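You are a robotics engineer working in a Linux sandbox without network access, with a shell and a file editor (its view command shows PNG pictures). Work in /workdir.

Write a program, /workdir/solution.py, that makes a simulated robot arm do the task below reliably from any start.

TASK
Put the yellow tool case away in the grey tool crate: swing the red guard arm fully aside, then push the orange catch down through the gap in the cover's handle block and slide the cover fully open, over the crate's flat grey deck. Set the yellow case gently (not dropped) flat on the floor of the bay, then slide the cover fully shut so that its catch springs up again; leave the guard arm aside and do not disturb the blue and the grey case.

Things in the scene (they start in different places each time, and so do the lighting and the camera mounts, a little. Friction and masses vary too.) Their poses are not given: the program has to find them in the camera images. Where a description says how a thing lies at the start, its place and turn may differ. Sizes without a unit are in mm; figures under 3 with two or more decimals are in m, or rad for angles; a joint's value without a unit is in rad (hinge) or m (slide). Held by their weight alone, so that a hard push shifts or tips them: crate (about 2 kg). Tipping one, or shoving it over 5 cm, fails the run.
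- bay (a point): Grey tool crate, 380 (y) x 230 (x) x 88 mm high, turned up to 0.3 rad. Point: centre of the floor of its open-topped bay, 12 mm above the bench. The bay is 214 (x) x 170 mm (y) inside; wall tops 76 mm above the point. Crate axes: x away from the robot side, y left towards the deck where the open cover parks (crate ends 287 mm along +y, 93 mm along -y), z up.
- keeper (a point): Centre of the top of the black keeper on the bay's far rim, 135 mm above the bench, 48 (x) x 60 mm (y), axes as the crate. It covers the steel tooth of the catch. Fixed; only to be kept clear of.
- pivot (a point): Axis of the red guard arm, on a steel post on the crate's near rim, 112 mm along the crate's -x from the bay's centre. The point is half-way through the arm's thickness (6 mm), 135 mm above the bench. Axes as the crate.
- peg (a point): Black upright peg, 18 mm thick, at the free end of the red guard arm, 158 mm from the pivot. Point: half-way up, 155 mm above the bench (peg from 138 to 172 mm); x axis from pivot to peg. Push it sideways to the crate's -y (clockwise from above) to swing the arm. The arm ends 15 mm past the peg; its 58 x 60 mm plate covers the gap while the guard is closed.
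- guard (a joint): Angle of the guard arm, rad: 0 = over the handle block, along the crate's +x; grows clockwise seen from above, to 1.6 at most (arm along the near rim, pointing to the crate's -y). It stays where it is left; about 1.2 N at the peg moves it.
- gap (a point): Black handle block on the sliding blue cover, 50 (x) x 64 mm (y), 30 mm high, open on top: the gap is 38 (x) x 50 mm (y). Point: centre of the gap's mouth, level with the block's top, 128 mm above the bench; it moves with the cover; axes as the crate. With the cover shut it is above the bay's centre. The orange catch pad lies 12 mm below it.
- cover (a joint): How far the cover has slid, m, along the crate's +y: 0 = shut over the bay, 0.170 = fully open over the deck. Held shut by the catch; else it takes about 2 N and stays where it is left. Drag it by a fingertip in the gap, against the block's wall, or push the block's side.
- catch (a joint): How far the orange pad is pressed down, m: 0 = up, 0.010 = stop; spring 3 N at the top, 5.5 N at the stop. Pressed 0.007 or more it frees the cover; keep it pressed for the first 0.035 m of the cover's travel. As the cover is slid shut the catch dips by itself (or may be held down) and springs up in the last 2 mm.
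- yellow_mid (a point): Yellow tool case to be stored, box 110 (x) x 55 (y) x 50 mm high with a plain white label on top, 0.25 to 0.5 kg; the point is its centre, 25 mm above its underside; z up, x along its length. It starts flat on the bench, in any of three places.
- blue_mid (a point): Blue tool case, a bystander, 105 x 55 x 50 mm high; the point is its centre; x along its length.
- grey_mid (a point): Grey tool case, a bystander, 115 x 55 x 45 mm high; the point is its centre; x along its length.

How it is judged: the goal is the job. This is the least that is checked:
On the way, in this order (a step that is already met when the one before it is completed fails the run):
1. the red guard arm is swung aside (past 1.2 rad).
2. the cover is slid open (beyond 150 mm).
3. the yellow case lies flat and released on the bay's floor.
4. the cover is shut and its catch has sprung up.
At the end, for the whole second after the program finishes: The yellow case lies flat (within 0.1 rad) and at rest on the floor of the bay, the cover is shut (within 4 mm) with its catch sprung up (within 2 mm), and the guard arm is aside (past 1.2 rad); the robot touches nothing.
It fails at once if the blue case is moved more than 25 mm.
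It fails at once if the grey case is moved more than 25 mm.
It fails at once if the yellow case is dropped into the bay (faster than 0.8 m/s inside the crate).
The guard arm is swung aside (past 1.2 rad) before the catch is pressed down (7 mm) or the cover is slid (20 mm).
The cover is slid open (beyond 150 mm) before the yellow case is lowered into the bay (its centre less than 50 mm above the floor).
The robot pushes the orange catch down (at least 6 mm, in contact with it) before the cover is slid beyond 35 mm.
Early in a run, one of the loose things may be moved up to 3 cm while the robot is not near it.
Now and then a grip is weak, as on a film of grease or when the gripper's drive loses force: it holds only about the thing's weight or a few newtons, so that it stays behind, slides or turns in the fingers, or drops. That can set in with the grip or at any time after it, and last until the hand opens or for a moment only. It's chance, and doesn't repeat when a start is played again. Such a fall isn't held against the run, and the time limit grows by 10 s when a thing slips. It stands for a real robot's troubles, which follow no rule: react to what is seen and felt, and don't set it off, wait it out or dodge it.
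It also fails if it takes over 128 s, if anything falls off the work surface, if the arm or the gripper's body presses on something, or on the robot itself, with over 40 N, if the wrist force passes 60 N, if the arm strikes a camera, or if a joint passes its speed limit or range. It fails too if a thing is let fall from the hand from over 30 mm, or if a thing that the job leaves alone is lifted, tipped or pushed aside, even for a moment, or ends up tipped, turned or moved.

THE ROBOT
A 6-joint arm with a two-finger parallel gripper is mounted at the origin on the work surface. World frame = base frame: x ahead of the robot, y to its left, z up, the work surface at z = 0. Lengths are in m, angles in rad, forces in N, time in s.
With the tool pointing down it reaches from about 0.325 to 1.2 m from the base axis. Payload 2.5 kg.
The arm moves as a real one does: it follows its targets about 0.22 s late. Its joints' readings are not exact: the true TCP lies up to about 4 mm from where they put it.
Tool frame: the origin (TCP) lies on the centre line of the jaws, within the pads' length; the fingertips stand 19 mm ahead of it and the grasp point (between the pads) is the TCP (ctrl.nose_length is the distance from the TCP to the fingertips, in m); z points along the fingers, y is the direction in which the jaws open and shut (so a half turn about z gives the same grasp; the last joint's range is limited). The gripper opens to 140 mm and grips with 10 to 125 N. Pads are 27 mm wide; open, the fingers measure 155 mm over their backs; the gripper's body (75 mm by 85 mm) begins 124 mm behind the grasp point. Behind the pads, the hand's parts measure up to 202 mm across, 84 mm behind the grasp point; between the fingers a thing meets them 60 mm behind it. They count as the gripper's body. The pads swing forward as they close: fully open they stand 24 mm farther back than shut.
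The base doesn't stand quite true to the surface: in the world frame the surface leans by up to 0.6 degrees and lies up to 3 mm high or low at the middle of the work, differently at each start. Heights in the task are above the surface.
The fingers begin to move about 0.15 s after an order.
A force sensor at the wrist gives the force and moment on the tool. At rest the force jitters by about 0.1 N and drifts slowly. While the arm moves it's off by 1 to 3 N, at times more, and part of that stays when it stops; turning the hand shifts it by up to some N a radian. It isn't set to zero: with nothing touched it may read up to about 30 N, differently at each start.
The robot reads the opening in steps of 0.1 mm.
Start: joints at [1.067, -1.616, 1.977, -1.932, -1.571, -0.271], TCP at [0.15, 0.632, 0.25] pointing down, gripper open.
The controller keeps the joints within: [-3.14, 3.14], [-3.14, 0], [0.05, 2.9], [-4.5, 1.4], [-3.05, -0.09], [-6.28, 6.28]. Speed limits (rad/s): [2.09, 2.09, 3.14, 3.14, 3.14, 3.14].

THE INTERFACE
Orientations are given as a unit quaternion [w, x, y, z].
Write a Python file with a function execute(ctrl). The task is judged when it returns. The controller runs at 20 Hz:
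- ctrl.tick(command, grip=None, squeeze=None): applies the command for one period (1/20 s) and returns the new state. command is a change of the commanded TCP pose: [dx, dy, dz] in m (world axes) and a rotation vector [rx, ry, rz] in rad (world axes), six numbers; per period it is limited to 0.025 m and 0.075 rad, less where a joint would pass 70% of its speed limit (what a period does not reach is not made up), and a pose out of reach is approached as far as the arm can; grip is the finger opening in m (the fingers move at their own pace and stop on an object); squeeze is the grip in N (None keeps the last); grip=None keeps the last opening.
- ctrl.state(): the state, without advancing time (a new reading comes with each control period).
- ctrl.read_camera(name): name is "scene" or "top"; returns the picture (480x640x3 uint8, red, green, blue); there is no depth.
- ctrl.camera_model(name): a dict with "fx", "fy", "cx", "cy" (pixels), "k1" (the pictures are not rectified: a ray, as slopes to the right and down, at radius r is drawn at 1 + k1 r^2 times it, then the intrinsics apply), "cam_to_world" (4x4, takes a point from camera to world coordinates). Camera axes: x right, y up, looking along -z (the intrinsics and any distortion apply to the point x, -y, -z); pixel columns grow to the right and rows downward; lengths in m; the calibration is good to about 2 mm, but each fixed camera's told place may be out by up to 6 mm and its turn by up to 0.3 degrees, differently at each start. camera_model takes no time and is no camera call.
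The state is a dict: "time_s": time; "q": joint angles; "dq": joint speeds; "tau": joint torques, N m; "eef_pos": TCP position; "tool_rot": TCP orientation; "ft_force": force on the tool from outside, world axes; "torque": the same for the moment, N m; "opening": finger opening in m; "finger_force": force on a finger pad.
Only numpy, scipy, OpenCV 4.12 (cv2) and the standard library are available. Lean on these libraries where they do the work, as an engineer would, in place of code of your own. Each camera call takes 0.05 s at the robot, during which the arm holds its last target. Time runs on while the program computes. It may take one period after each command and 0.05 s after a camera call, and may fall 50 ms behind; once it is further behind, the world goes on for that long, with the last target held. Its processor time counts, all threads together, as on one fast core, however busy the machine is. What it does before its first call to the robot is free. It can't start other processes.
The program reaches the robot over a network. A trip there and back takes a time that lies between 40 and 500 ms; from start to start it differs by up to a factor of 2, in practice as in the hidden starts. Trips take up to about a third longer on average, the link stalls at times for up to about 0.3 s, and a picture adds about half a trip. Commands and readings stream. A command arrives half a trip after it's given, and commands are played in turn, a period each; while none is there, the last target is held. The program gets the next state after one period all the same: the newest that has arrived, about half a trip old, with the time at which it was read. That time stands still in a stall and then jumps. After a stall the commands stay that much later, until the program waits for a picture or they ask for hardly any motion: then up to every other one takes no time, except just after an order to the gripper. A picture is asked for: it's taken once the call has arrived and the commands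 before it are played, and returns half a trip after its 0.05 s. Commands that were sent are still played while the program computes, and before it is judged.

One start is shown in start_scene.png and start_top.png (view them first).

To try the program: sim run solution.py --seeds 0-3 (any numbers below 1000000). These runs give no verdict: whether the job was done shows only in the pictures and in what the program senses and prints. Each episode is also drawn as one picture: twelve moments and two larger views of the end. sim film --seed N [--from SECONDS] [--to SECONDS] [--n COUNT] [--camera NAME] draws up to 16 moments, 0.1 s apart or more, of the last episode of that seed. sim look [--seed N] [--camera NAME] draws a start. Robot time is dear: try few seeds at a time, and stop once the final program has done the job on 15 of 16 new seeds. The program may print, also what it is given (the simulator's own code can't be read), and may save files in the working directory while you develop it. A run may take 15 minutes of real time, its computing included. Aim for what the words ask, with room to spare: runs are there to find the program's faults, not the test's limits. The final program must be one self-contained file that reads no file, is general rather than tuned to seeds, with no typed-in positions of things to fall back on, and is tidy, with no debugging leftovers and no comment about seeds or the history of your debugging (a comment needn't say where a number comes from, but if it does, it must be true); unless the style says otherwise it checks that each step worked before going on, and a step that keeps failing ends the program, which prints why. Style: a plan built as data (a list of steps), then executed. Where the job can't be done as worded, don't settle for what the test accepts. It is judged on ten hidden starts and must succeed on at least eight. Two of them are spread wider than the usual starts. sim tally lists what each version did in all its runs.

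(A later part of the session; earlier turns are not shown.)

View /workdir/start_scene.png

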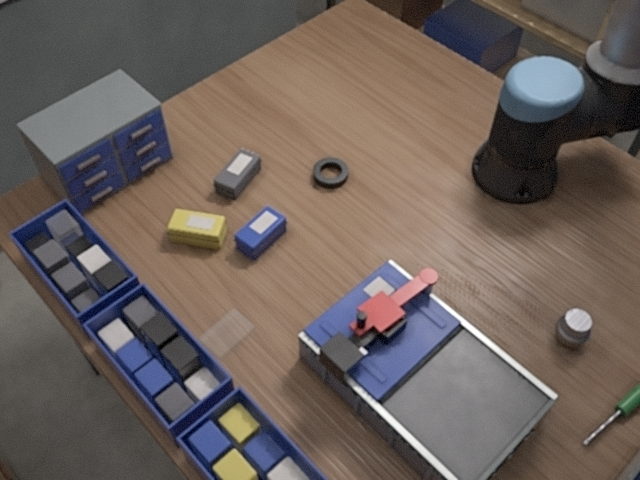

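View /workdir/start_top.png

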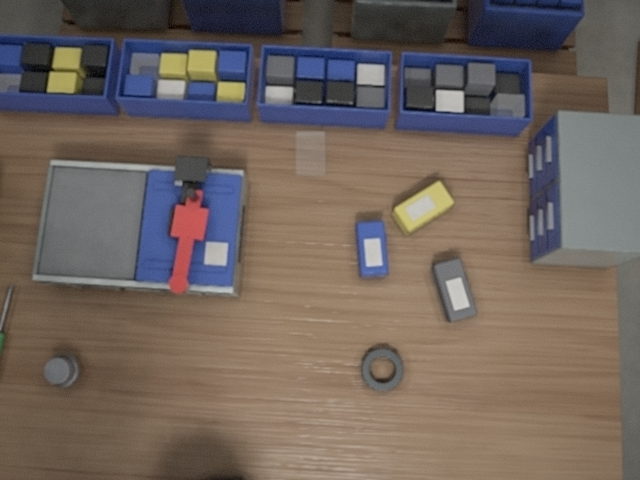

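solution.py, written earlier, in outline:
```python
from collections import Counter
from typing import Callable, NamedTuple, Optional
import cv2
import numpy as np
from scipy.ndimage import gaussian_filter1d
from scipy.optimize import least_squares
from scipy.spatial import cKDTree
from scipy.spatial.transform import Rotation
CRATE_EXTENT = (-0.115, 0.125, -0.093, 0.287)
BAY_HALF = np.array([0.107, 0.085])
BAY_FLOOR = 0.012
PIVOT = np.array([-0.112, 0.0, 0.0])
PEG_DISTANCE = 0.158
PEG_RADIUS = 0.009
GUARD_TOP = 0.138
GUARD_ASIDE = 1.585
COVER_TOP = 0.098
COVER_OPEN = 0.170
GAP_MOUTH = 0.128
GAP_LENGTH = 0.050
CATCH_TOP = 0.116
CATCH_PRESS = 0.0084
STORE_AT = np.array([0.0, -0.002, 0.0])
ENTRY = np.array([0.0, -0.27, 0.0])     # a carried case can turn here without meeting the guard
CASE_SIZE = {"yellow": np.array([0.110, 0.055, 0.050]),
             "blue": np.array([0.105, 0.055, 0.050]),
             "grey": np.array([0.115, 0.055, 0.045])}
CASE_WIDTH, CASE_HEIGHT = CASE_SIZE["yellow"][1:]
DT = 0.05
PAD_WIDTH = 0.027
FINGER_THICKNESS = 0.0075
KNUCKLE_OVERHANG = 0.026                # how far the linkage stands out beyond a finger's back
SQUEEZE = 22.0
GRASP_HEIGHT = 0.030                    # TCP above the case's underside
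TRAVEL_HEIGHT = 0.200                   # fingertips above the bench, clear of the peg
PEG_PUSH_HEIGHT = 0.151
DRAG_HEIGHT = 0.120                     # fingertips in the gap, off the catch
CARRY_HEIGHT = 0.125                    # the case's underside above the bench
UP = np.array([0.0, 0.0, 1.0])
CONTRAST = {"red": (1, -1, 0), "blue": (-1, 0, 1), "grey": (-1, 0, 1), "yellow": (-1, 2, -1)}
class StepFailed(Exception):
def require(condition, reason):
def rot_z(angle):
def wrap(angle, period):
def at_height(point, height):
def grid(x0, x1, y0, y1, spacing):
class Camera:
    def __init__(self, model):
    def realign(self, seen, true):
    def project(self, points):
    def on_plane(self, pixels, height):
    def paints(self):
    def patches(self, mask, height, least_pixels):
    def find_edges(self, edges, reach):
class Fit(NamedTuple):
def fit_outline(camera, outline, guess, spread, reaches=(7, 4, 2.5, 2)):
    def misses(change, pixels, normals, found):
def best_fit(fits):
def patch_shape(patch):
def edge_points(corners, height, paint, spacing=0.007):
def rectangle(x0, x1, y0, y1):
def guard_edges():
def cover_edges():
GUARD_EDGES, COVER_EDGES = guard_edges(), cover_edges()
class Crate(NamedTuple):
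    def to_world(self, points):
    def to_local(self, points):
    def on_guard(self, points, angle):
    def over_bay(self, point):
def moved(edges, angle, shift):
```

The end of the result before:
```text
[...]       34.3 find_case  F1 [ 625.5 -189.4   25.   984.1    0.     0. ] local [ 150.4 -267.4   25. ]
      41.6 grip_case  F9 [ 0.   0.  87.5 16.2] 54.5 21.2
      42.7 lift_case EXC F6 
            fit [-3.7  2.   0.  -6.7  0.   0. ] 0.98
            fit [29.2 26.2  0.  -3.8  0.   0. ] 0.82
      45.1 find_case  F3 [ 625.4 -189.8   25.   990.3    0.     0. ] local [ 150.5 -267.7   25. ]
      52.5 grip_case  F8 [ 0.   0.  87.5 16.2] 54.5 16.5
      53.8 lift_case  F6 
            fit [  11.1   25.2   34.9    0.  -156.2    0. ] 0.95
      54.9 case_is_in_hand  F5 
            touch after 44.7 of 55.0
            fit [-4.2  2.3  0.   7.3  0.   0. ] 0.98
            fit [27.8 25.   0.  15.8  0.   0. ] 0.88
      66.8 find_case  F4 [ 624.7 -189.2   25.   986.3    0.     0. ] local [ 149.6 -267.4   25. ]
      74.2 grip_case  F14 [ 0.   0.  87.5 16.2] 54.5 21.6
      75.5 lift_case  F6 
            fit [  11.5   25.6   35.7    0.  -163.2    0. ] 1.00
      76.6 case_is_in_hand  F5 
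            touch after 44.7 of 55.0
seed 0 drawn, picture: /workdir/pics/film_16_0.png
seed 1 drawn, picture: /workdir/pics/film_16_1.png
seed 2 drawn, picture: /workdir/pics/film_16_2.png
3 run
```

```bash
cd /workdir; cat > lg.py <<'E'
import sys,pickle,numpy as np
np.set_printoptions(precision=1,suppress=True,linewidth=200)
L=pickle.load(open(f'data/r{sys.argv[1]}.pkl','rb'))[0]
a,b,n=float(sys.argv[2]),float(sys.argv[3]),int(sys.argv[4])
for r in L[(L[:,0]>=a)&(L[:,0]<=b)][::n]: print('%.2f'%r[0],r[4:7]*1e3,(r[1:4]+L[0,4:7]-r[4:7])*1e3,r[7:10]-L[0,7:10],'%.1f %.1f'%(r[10]*1e3,r[11]))
E
python3 lg.py 56222 39.8 43.5 2; echo; python3 lg.py 56222 51.5 55 2;echo; python3 lg.py 41291 56 59.5 3
python3 - <<'E'
import pickle,numpy as np,cv2
rows=[]
for k in ('41291','68156','56222'):
    P=pickle.load(open(f'data/r{k}.pkl','rb'))[1]
    rows.append(np.hstack([cv2.resize(P[i][2][150:400,250:500],(500,500),interpolation=cv2.INTER_CUBIC) for i in (3,4,5,6)]))
cv2.imwrite('pics/a.png',np.vstack(rows)[...,::-1])
E
```

View /workdir/pics/a.png

```text
39.81 [ 615.9 -191.4   66.1] [ -0.1   0.1 -33.3] [-0.   0.   1.1] 87.5 0.0
39.91 [ 615.9 -191.4   60.1] [ -0.1   0.1 -29.1] [-0.9 -0.5  0.3] 87.5 0.0
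40.01 [ 615.8 -191.4   53. ] [ -0.1   0.1 -22. ] [-0.8 -0.4  0.6] 87.5 0.0
40.11 [ 615.8 -191.4   45.9] [ -0.    0.  -14.9] [-0.4  0.  -0.2] 87.5 0.0
40.21 [ 615.7 -191.3   39.5] [ 0.  -0.  -8.5] [-0.  -0.5 -0.4] 87.5 0.0
40.31 [ 615.7 -191.3   34.9] [ 0.1 -0.  -3.9] [ 0.1  0.4 -0.7] 87.5 0.0
40.38 [ 615.6 -191.3   33. ] [ 0.1 -0.  -2. ] [ 0.1 -0.1 -0.5] 87.5 0.0
40.51 [ 615.7 -191.3   31.6] [ 0.1 -0.  -0.6] [-0.4 -0.3 -0.2] 87.5 0.0
40.60 [ 615.7 -191.3   31.2] [ 0.  -0.  -0.2] [-0.2 -0.2 -0.2] 87.5 0.0
40.71 [ 615.7 -191.3   31.1] [ 0.  -0.  -0.1] [-0.2 -0.1  0. ] 87.5 0.0
40.81 [ 615.7 -191.3   31. ] [ 0. -0. -0.] [-0.3 -0.1 -0.1] 87.5 0.0
40.91 [ 615.7 -191.3   31. ] [ 0. -0. -0.] [-0.2 -0.1 -0.2] 86.6 0.0
41.01 [ 615.7 -191.3   31. ] [ 0.  0. -0.] [-0.3 -0.2 -0. ] 81.8 0.0
41.11 [ 615.7 -191.3   31. ] [ 0. -0.  0.] [-0.2 -0.2 -0.2] 77.0 0.0
41.21 [ 615.7 -191.3   31. ] [ 0.  0. -0.] [-0.3 -0.2 -0.1] 72.2 0.0
41.31 [ 615.7 -191.3   31. ] [ 0.  0. -0.] [-0.3 -0.2 -0.1] 67.3 0.0
41.41 [ 615.7 -191.3   31. ] [ 0. -0.  0.] [-0.3 -0.2 -0.2] 62.6 0.0
41.51 [ 615.9 -191.4   31.1] [-0.1  0.1 -0.1] [ 6.4 -3.6  5.1] 57.9 2.6
41.61 [ 616.  -191.5   31.3] [-0.2  0.2 -0.3] [-1.6  0.9  7.6] 54.5 21.2
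41.71 [ 616.  -191.5   31.3] [-0.2  0.2  1.8] [-1.   0.4  5.8] 54.5 21.5
41.81 [ 616.  -191.5   31.2] [-0.2  0.2  7.7] [ 0.5 -0.7  2.1] 54.3 22.6
41.90 [ 615.9 -191.5   31.2] [-0.2  0.1 16.7] [ 0.7 -0.7  1.2] 54.6 13.6
42.01 [ 615.9 -191.5   31.2] [-0.2  0.1 28.1] [ 0.6 -0.7  1.2] 54.6 13.0
42.11 [ 615.8 -191.4   31.3] [-0.1  0.1 40.9] [ 0.4 -0.4 -1.5] 54.6 12.9
42.21 [ 615.7 -191.3   33. ] [ 0.1 -0.  53.3] [ 1.1 -0.9 -1.7] 54.6 12.3
42.31 [ 615.6 -191.3   37.4] [ 0.1 -0.  63.3] [ 0.8 -0.8 -0.8] 54.6 11.0
42.41 [ 615.7 -191.3   44.7] [ 0.1 -0.  70.1] [ 0.7 -1.1 -1.3] 54.6 9.2
42.51 [ 615.7 -191.3   54.5] [ 0.   0.  73.3] [ 0.9 -0.8 -1.5] 54.3 12.6
42.61 [ 615.7 -191.3   66.3] [ 0.   0.  72.8] [-0.5 -0.9 -2.4] 53.6 12.7
42.71 [ 615.8 -191.4   79.5] [-0.1  0.1 65.7] [-0.9 -0.6 -0.3] 20.7 0.0
42.81 [ 615.9 -191.5   93.4] [-0.2  0.1 60.8] [ 0.1 -0.2 -0.6] 20.0 0.0
42.91 [ 616.  -191.5  107.2] [-0.2  0.2 61.8] [ 1.  -0.5  0.5] 20.0 0.0
43.01 [ 616.  -191.5  120.4] [-0.3  0.2 65.9] [ 0.4 -0.8  0.5] 20.0 0.0
43.11 [ 616.  -191.5  132.1] [-0.3  0.2 70.7] [-1.2 -0.3  1.4] 20.0 0.0
43.21 [ 615.9 -191.5  141. ] [-0.2  0.1 74.2] [0.1 0.  0.1] 20.0 0.0
43.31 [ 615.8 -191.4  150.4] [-0.   0.  69.6] [-0.4 -0.4 -0.4] 20.0 0.0
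43.41 [ 615.8 -191.4  163.1] [-0.1  1.1 56.9] [ 1.1  0.7 -0.9] 20.0 0.0

51.52 [ 615.6 -191.7   31.2] [ 0.  -0.  -0.2] [-0.  -0.2 -0.1] 87.5 0.0
51.62 [ 615.7 -191.7   31.1] [ 0.  -0.  -0.1] [ 0.1 -0.3  0.3] 87.5 0.0
51.71 [ 615.7 -191.7   31. ] [ 0. -0. -0.] [ 0.  -0.3  0.1] 87.5 0.0
51.81 [ 615.7 -191.7   31. ] [ 0.  0. -0.] [ 0.2 -0.2 -0.1] 85.4 0.0
51.92 [ 615.7 -191.7   31. ] [ 0.  0. -0.] [-0.  -0.2  0.1] 80.4 0.0
52.02 [ 615.7 -191.7   31. ] [0. 0. 0.] [ 0.1 -0.3  0.1] 75.6 0.0
52.12 [ 615.7 -191.7   31. ] [ 0. -0.  0.] [ 0.1 -0.2  0.3] 70.7 0.0
52.22 [ 615.7 -191.7   31. ] [ 0. -0.  0.] [-0.  -0.2  0.1] 66.0 0.0
52.32 [ 615.7 -191.7   31. ] [ 0. -0.  0.] [-0.  -0.3  0. ] 61.1 0.0
52.42 [ 615.9 -191.9   31.2] [-0.2  0.1 -0.2] [-0.  -0.2 -0.2] 56.4 0.0
52.52 [ 615.9 -191.9   31.3] [-0.2  0.2  0.2] [-0.8  0.2  6. ] 54.5 21.6
52.62 [ 615.9 -191.9   31.3] [-0.2  0.2  4.3] [-0.8  0.2  5.9] 54.5 21.6
52.72 [ 615.9 -191.9   31.3] [-0.2  0.2 11.8] [-0.9  0.2  5.8] 54.5 21.6
52.82 [ 615.9 -191.9   31.3] [-0.2  0.2 22. ] [-0.8  0.1  5.9] 54.5 21.6
52.92 [ 615.9 -191.9   31.4] [-0.2  0.1 34.2] [ 1.1 -0.9 -1.5] 54.3 22.1
53.02 [ 615.3 -191.5   32.3] [ 0.4 -0.2 46.9] [ 0.6 -0.3 -5.5] 54.3 22.5
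53.12 [ 615.2 -191.4   36.1] [ 0.5 -0.3 57.4] [ 0.8 -0.5 -4.8] 54.3 22.5
53.22 [ 615.2 -191.5   42.9] [ 0.4 -0.3 64.9] [-0.4  0.1 -4.6] 54.3 22.5
53.32 [ 615.3 -191.5   52.4] [ 0.4 -0.2 69.1] [-0.7 -0.5 -5. ] 54.3 22.5
53.42 [ 615.4 -191.5   63.9] [ 0.3 -0.2 69.8] [ 0.6  1.  -4.2] 54.3 22.5
53.52 [ 615.5 -191.6   76.9] [ 0.2 -0.1 67.1] [-0.2 -0.4 -5.4] 54.3 22.5
53.62 [ 615.5 -191.6   90.6] [ 0.1 -0.1 60.8] [-1.   1.1 -5.1] 54.3 22.4
53.72 [ 615.6 -191.7  104.5] [ 0.1 -0.1 50.9] [ 0.6 -0.2 -4.6] 54.3 22.4
53.82 [ 615.6 -191.7  117.9] [ 0.1 -0.  38.1] [ 0.6  0.6 -4.1] 54.3 22.4
53.92 [ 615.6 -191.7  130. ] [ 0.1 -0.  26. ] [ 0.1  0.4 -4.4] 54.3 22.4
54.02 [ 615.6 -191.7  140.3] [ 0.1 -0.1 15.7] [ 0.  -0.6 -4. ] 54.3 22.4
54.12 [ 615.6 -191.7  147.9] [ 0.1 -0.1  8.1] [ 0.1 -0.2 -4.4] 54.3 22.4
54.22 [ 615.5 -191.6  152.4] [ 0.1 -0.1  3.6] [-0.1 -0.2 -4.5] 54.3 22.4
54.32 [ 615.5 -191.6  154.3] [ 0.2 -0.1  1.7] [ 0.1 -0.6 -4.5] 54.3 22.4
54.93 [ 615.3 -191.5  155.6] [ 0.3 -0.2  0.1] [-0.2 -0.2 -4.6] 54.3 22.4

56.02 [574.1  21.7  63.8] [ 0.3 -0.1 -3.7] [-2.8 -1.9 -3.1] 54.3 22.3
56.18 [574.1  21.7  62.7] [ 0.3 -0.1 -3.7] [-3.4 -1.9 -3.6] 54.3 22.3
56.33 [574.1  21.7  61.7] [ 0.3 -0.1 -3.7] [-3.  -1.8 -3.5] 54.3 22.3
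56.48 [574.1  21.7  60.7] [ 0.3 -0.1 -3.7] [-3.  -2.1 -3. ] 54.3 22.3
56.62 [574.1  21.7  59.7] [ 0.3 -0.1 -3.7] [-2.9 -1.6 -3.1] 54.3 22.3
56.78 [574.1  21.7  58.6] [ 0.3 -0.1 -3.7] [-3. -2. -3.] 54.3 22.3
56.93 [574.1  21.7  57.6] [ 0.3 -0.1 -3.7] [-3.1 -1.8 -3.3] 54.3 22.3
57.08 [574.1  21.7  56.6] [ 0.3 -0.1 -3.7] [-3.3 -1.7 -3.4] 54.3 22.3
57.23 [574.1  21.7  55.6] [ 0.3 -0.1 -3.7] [-3.1 -1.7 -3.1] 54.3 22.3
57.38 [574.1  21.7  54.5] [ 0.3 -0.1 -3.7] [-3.1 -1.9 -3.3] 54.3 22.3
57.53 [574.1  21.7  53.5] [ 0.3 -0.1 -3.7] [-2.9 -1.8 -3.1] 54.3 22.3
57.68 [574.1  21.7  52.5] [ 0.3 -0.1 -3.7] [-3.4 -1.9 -3.3] 54.3 22.3
57.83 [574.1  21.7  51.4] [ 0.3 -0.1 -3.7] [-3.1 -1.8 -3.1] 54.3 22.3
57.98 [574.1  21.7  50.4] [ 0.3 -0.1 -3.7] [-2.6 -1.4 -3.2] 54.3 22.3
58.13 [574.1  21.7  49.4] [ 0.3 -0.1 -3.7] [-3.1 -1.6 -3.2] 54.3 22.3
58.28 [574.3  21.6  48.6] [ 0.1 -0.  -3.9] [-6.7 -1.2  7.6] 54.3 23.3
58.43 [575.1  21.5  48.4] [-0.7  0.1  0.2] [-11.   -0.5  25.3] 54.3 24.9
58.58 [575.8  21.2  48. ] [-1.4  0.4  0.5] [-14.2  -1.9  36.8] 54.3 25.6
58.73 [576.4  21.1  47.8] [-2.   0.6  0.8] [-17.1   0.   46.4] 54.5 26.2
58.88 [575.   21.5  47.9] [-0.6  0.2  0.7] [-3.  -1.7 -0.4] 55.6 0.0
59.03 [574.4  21.6  48.3] [-0.1  0.   0.3] [-3.1 -1.7  0.1] 60.1 0.0
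59.18 [574.4  21.6  48.5] [-0.   0.   1.5] [-3.  -1.7 -0. ] 64.5 0.0
59.33 [574.4  21.6  48.6] [ 0.  -0.  19.9] [-3.1 -1.7  0. ] 69.0 0.0
59.48 [574.4  21.6  48.6] [ 0.  -0.  53.5] [-3.  -1.6 -0. ] 69.0 0.0
```

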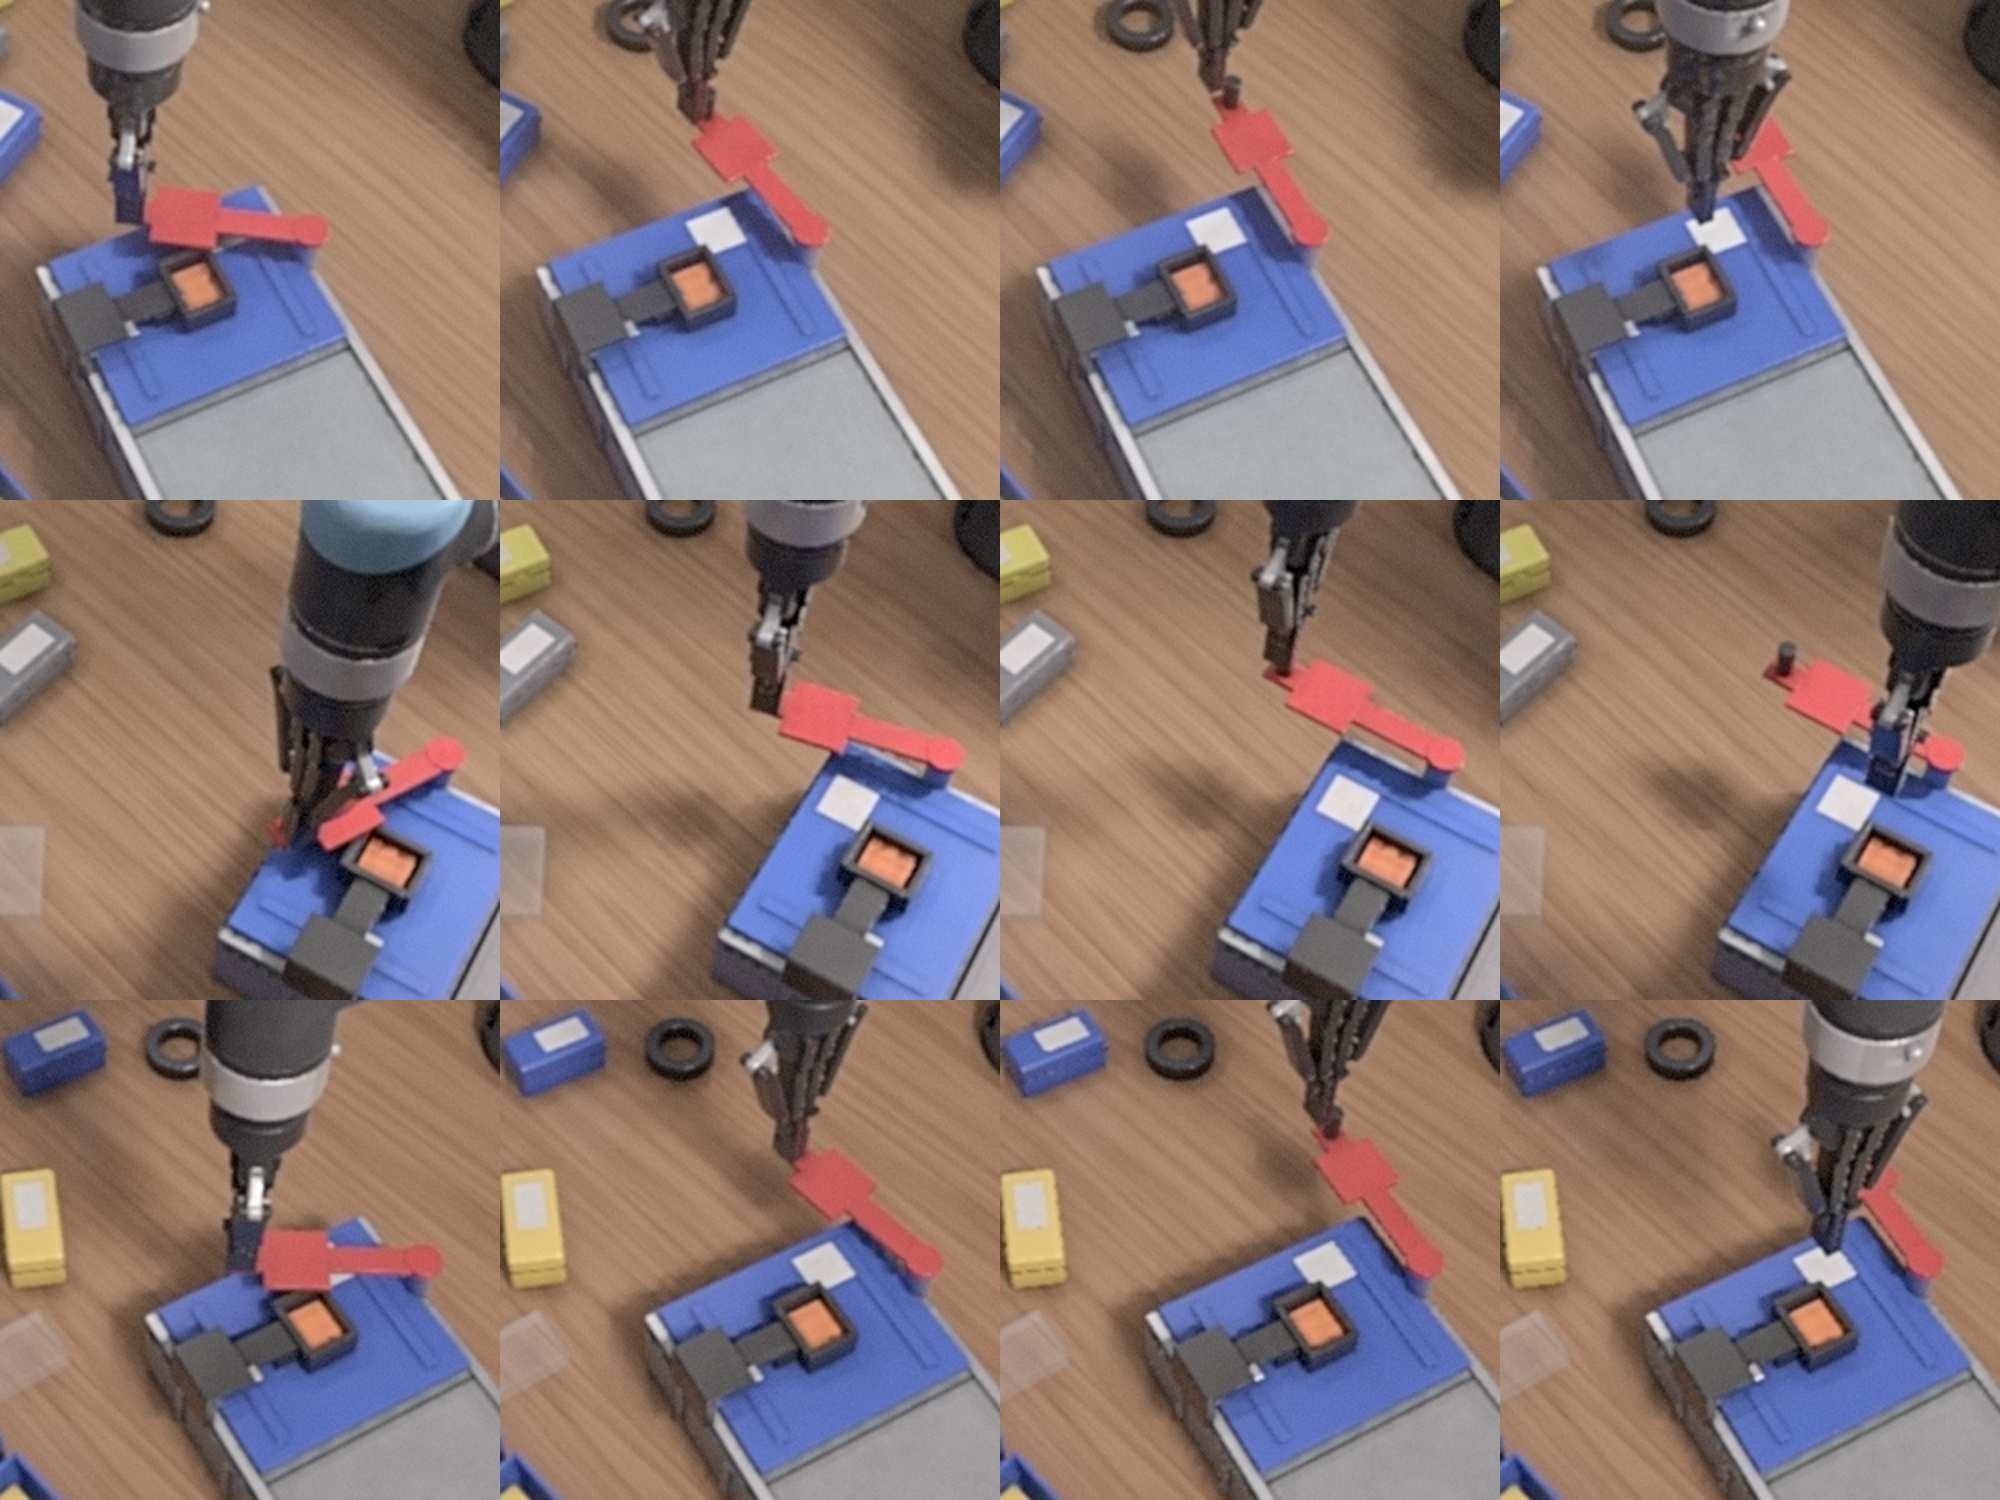

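```bash
cd /workdir; python3 lg.py 56222 7 13 3; echo;python3 lg.py 56222 21 27 5; echo; python3 lg.py 68156 37.3 38 1; echo; python3 lg.py 41291 42 42.5 1; cat > t6.py <<'E'
from solution import *
import pickle
np.set_printoptions(precision=1,suppress=True,linewidth=200)
for k in ('41291','68156','56222'):
    L,P,C,_=pickle.load(open(f'data/r{k}.pkl','rb')); c=Camera(C['scene'][2]); c.pos,c.rot=C['scene'][:2]
    for i in range(1,7):
        c.image=P[i][2]; f=search_crate(c,0); print(k,P[i][0],f.pose*1e3 if f.support else 0,round(f.support,2))
E
python3 t6.py
```

```text
7.03 [577.5  63.1 170.1] [-19.6 -30.8  -0.1] [ 2.2  2.1 -0.7] -0.0 0.7
7.18 [569.7  49.2 170.1] [-11.9 -16.8  -0.1] [ 2.1  0.6 -0.3] -0.0 0.7
7.33 [563.4  39.5 170.1] [-5.5 -7.2 -0.1] [ 1.1  0.9 -0.8] -0.0 0.7
7.48 [559.6  34.4 170.1] [-1.8 -2.1 -0.1] [ 1.6  0.3 -0.4] -0.0 0.6
7.62 [558.4  32.9 170.1] [-0.6 -0.6 -0.1] [ 1.7  0.4 -0.3] -0.0 0.6
8.30 [558.   32.3 170.1] [-2.1 -2.2 -0.1] [ 1.8  0.7 -0.4] -0.0 0.6
8.45 [558.   32.3 170.1] [-7.5 -8.3 -0.1] [ 1.8  0.6 -0.5] -0.0 0.6
8.60 [557.9  32.2 170.1] [-16.2 -16.8  -0.1] [ 2.   0.7 -0.6] -0.0 0.6
8.75 [556.6  30.7 170.1] [-26.7 -24.9  -0.1] [ 2.7  0.8 -1. ] -0.0 0.7
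8.89 [552.9  26.4 170.1] [-37.2 -30.1  -0.1] [ 1.9  0.8 -0.2] -0.0 0.7
9.05 [545.3  18.8 170.1] [-45.4 -30.5  -0.1] [2.1 0.  0.1] -0.0 0.7
9.20 [535.    9.8 170.2] [-51.4 -27.8  -0.2] [ 3.3  0.8 -2. ] -0.0 0.7
9.35 [521.9   0.5 170.2] [-53.8 -22.5  -0.2] [3.2 0.3 0.4] -0.0 0.7
9.50 [507.   -8.1 170.3] [-52.  -16.1  -0.3] [ 2.1 -1.7 -1.4] -0.0 0.8
9.65 [491.1 -15.1 170.3] [-45.7 -10.1  -0.3] [ 3.2 -2.3  0. ] -0.0 0.8
9.80 [475.5 -20.1 170.3] [-35.   -5.3  -0.3] [ 2.1 -2.2 -0.7] -0.0 0.7
9.95 [461.6 -23.2 170.4] [-21.4  -2.2  -0.3] [ 1.4 -2.1 -0.1] -0.0 0.7
10.10 [450.6 -24.7 170.3] [-10.4  -0.7  -0.3] [ 1.7 -1.9 -0.2] -0.0 0.7
10.24 [444.1 -25.3 170.2] [-3.8 -0.1 -0.2] [ 0.7 -2.1  0.4] -0.0 0.6
10.40 [441.3 -25.5 170.2] [-1.1  0.1 -0.2] [ 1.  -1.3  0.2] -0.0 0.6
11.07 [440.4 -25.5 170.2] [-4.2  0.1 -0.2] [ 1.3 -1.4  0.5] -0.0 0.6
11.22 [440.4 -25.5 170.2] [-19.7   0.7  -0.2] [ 1.4 -1.2  0.4] -0.0 0.6
11.36 [440.4 -25.6 170.2] [-34.9   2.9  -0.2] [ 1.4 -1.5  0.4] -0.0 0.6
11.52 [437.4 -25.6 170.2] [-35.9   3.8  -0.2] [ 2.4 -1.6 -0.8] -0.0 0.7
11.67 [426.4 -25.2 170.2] [-24.9   3.3  -0.2] [ 1.8 -1.2 -1.2] -0.0 0.7
11.82 [412.6 -23.7 170.3] [-11.1   1.8  -0.3] [ 1.  -2.   0.6] -0.0 0.7
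11.96 [405.  -22.5 170.2] [-3.5  0.7 -0.2] [ 0.7 -1.3  1. ] -0.0 0.6
12.12 [402.5 -22.  170.2] [-1.   0.2 -0.2] [ 2.9  0.6 -0.3] -0.0 1.1
12.27 [401.9 -21.9 170.2] [-0.4  0.  -0.2] [3.3 0.8 0.4] -0.0 1.2
12.42 [401.8 -21.8 170.2] [ 5.  -1.1 -0.2] [3.2 1.1 0.2] -0.0 1.2
12.57 [401.7 -21.8 170.2] [ 6.  -1.2  4.9] [ 3.3  0.9 -0.1] -0.0 1.2
12.72 [401.9 -21.9 170.1] [ 5.8 -1.2 24.4] [ 0.2 -0.3  0.3] -0.0 0.0
12.87 [404.7 -22.5 170.1] [ 3.1 -0.6 43.9] [0.  0.6 0.3] -0.0 0.0

21.00 [534.2 104.4 141. ] [ 0.   0.  -1.6] [ 0.1 -0.   0.1] -0.0 0.0
21.25 [534.2 104.4 140.2] [ 0.  -0.  -1.6] [-0.1  0.1 -0.1] -0.0 0.0
21.50 [534.2 104.4 139.4] [ 0.  -0.  -1.6] [ 0.3 -0.  -0. ] -0.0 0.0
21.75 [534.2 104.4 138.6] [ 0.  -0.  -1.6] [-0.  -0.2  0.1] -0.0 0.0
22.00 [534.2 104.4 137.8] [ 0.  -0.  -1.6] [ 0.3 -0.5  0.1] -0.0 0.0
22.25 [534.2 104.4 137.1] [ 0.  -0.  -1.6] [ 0.1 -0.4  0.1] -0.0 0.0
22.50 [534.2 104.4 136.3] [ 0.   0.  -1.6] [-0.  -0.4 -0.1] -0.0 0.0
22.75 [534.3 104.4 135.6] [-0.   0.   0.4] [-1.4 -0.3  2.6] 0.0 1.3
23.00 [534.3 104.4 134.8] [-0.  -0.   0.4] [-1.2 -0.1  2.7] 0.0 1.4
23.25 [534.3 104.4 135.9] [-0.   0.  -1.9] [-1.3 -0.1  2.7] 0.0 1.2
23.50 [534.3 104.4 135.3] [-0.   0.  -1.6] [-1.6 -0.2  3.1] 0.0 1.3
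23.75 [534.3 104.4 134.3] [-0.  -0.  -1.7] [-1.2  0.1  3.2] 0.0 1.4
24.00 [534.3 104.4 133.8] [-0.1 -0.  -1.7] [-1.6 -0.   3.2] 0.0 1.5
24.24 [534.3 104.4 132.9] [-0.1 -0.  -1.7] [-1.4  0.2  3.5] 0.0 1.6
24.50 [534.3 104.4 132.3] [-0.1 -0.  -1.7] [-1.5 -0.   3.6] 0.0 1.7
24.75 [534.3 104.4 131.7] [-0.1 -0.  -1.6] [-1.8  0.1  3.6] 0.0 1.8
25.00 [534.3 104.4 130.9] [-0.1 -0.  -1.7] [-1.7  0.4  3.9] 0.0 1.9
25.24 [534.3 104.4 130.2] [-0.1 -0.  -1.7] [-1.6  0.2  3.9] 0.0 1.9
25.50 [534.3 104.4 129.5] [-0.1 -0.  -1.7] [-2.3  0.3  4.2] 0.0 2.0
25.75 [534.3 104.4 128.8] [-0.1 -0.  -1.2] [-2.1  0.2  4.5] 0.0 2.1
26.00 [534.3 104.4 128.1] [-0.1 -0.  -0.5] [-1.9  0.4  4.6] 0.0 2.2
26.25 [534.3 104.4 127.8] [ 0.2  1.2 -0.2] [-2.   0.3  4.6] 0.0 2.2
26.50 [534.3 104.4 127.8] [ 1.9  7.9 -0.2] [-2.1  0.3  4.5] 0.0 2.2
26.75 [534.7 105.9 127.8] [ 4.1 16.8 -0.2] [-2.5 -1.8  4.7] 0.0 2.2
27.00 [536.2 112.  127.8] [ 5.5 22.3 -0.2] [-3.2 -1.1  4. ] 0.0 2.2

37.31 [ 497.7 -344.6   29.8] [ 0. -0. -0.] [0.5 2.3 0.2] 82.9 0.0
37.36 [ 497.7 -344.6   29.8] [ 0.  0. -0.] [0.4 2.2 0.3] 80.4 0.0
37.41 [ 497.7 -344.6   29.8] [ 0. -0. -0.] [0.6 2.3 0.3] 78.0 0.0
37.46 [ 497.7 -344.6   29.8] [0. 0. 0.] [0.6 2.3 0.3] 75.6 0.0
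37.51 [ 497.7 -344.6   29.8] [ 0.  0. -0.] [0.5 2.1 0.3] 73.3 0.0
37.56 [ 497.7 -344.6   29.8] [ 0.  0. -0.] [0.5 2.2 0.4] 70.7 0.0
37.61 [ 497.7 -344.6   29.8] [0. 0. 0.] [0.6 2.3 0.2] 68.4 0.0
37.66 [ 497.7 -344.6   29.8] [0. 0. 0.] [0.3 2.3 0.3] 66.0 0.0
37.71 [ 497.7 -344.6   29.8] [ 0. -0.  0.] [0.4 2.2 0.2] 63.6 0.0
37.76 [ 497.7 -344.6   29.8] [0. 0. 0.] [0.7 2.1 0.2] 61.1 0.0
37.81 [ 497.8 -344.6   29.8] [-0. -0. -0.] [0.5 2.1 0.3] 58.8 0.0
37.86 [ 497.8 -344.6   29.8] [-0. -0. -0.] [0.6 2.1 0.2] 56.4 0.0
37.91 [ 497.8 -344.7   29.9] [-0.1  0.1 -0.1] [0.6 2.7 3.5] 54.5 19.0
37.96 [ 497.8 -344.7   29.9] [-0.1  0.1  0.4] [0.1 3.2 3.2] 54.5 21.7

42.02 [ 431.6 -503.5   33.6] [ 0. -0. -0.] [-0.1  0.4 -0.2] 69.9 0.0
42.07 [ 431.6 -503.5   33.6] [ 0. -0. -0.] [-0.1  0.5  0.1] 67.5 0.0
42.12 [ 431.6 -503.5   33.6] [ 0. -0. -0.] [-0.6  0.3  0.4] 65.0 0.6
42.17 [ 431.7 -503.6   33.7] [-0.1  0.1 -0.1] [ 8.6 -0.9  4.9] 62.8 2.0
42.22 [ 431.8 -503.6   33.7] [-0.1  0.1 -0.1] [9.2 0.5 5.3] 60.2 2.1
42.27 [ 431.8 -503.6   33.7] [-0.1  0.1 -0.2] [9.  0.1 5.2] 57.9 2.1
42.32 [ 431.8 -503.6   33.7] [-0.1  0.1 -0.1] [ 9.1 -0.2  5.1] 55.5 2.3
42.37 [ 431.8 -503.7   33.9] [-0.1  0.2 -0.3] [-0.4  2.4  6.5] 54.5 21.3
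42.42 [ 431.8 -503.7   33.9] [-0.1  0.2  0.2] [-0.3  1.1  4.7] 54.5 21.8
42.47 [ 431.8 -503.7   33.9] [-0.1  0.2  1.8] [-0.2  1.2  5.1] 54.5 21.7
41291 0 [ 570.7   23.3 -291.1  102.9    0. ] 0.84
41291 4.1583 [ 570.8   23.4 -291.1  102.9    0. ] 0.69
41291 7.55 [ 570.6   23.4 -289.2  562.5    0. ] 0.76
41291 10.4083 0 0.0
41291 12.8167 [ 570.3   23.3 -288.5 1581.5    0. ] 0.87
41291 14.475 [ 570.1   23.5 -289.3 1572.7    0. ] 0.76
68156 0 [510.  189.9 268.7  34.7   0. ] 0.87
68156 3.2 0 0.0
68156 6.3583 [510.1 189.6 268.7 508.6   0. ] 0.62
68156 8.9167 [ 510.   189.9  269.9 1369.2    0. ] 0.85
68156 11.125 [ 509.8  189.9  269.2 1591.3    0. ] 0.89
68156 12.5333 0 0.0
56222 0 [ 534.7   79.7 -243.4   69.     0. ] 0.85
56222 3.825 [ 544.   106.4 -243.8   66.4    0. ] 0.68
56222 7.625 [ 544.1  106.3 -244.   498.3    0. ] 0.7
56222 10.45 [ 544.3  106.7 -245.7 1340.4    0. ] 0.87
56222 12.9667 [ 543.   106.7 -251.6 1581.7    0. ] 0.88
56222 14.5333 0 0.0
```

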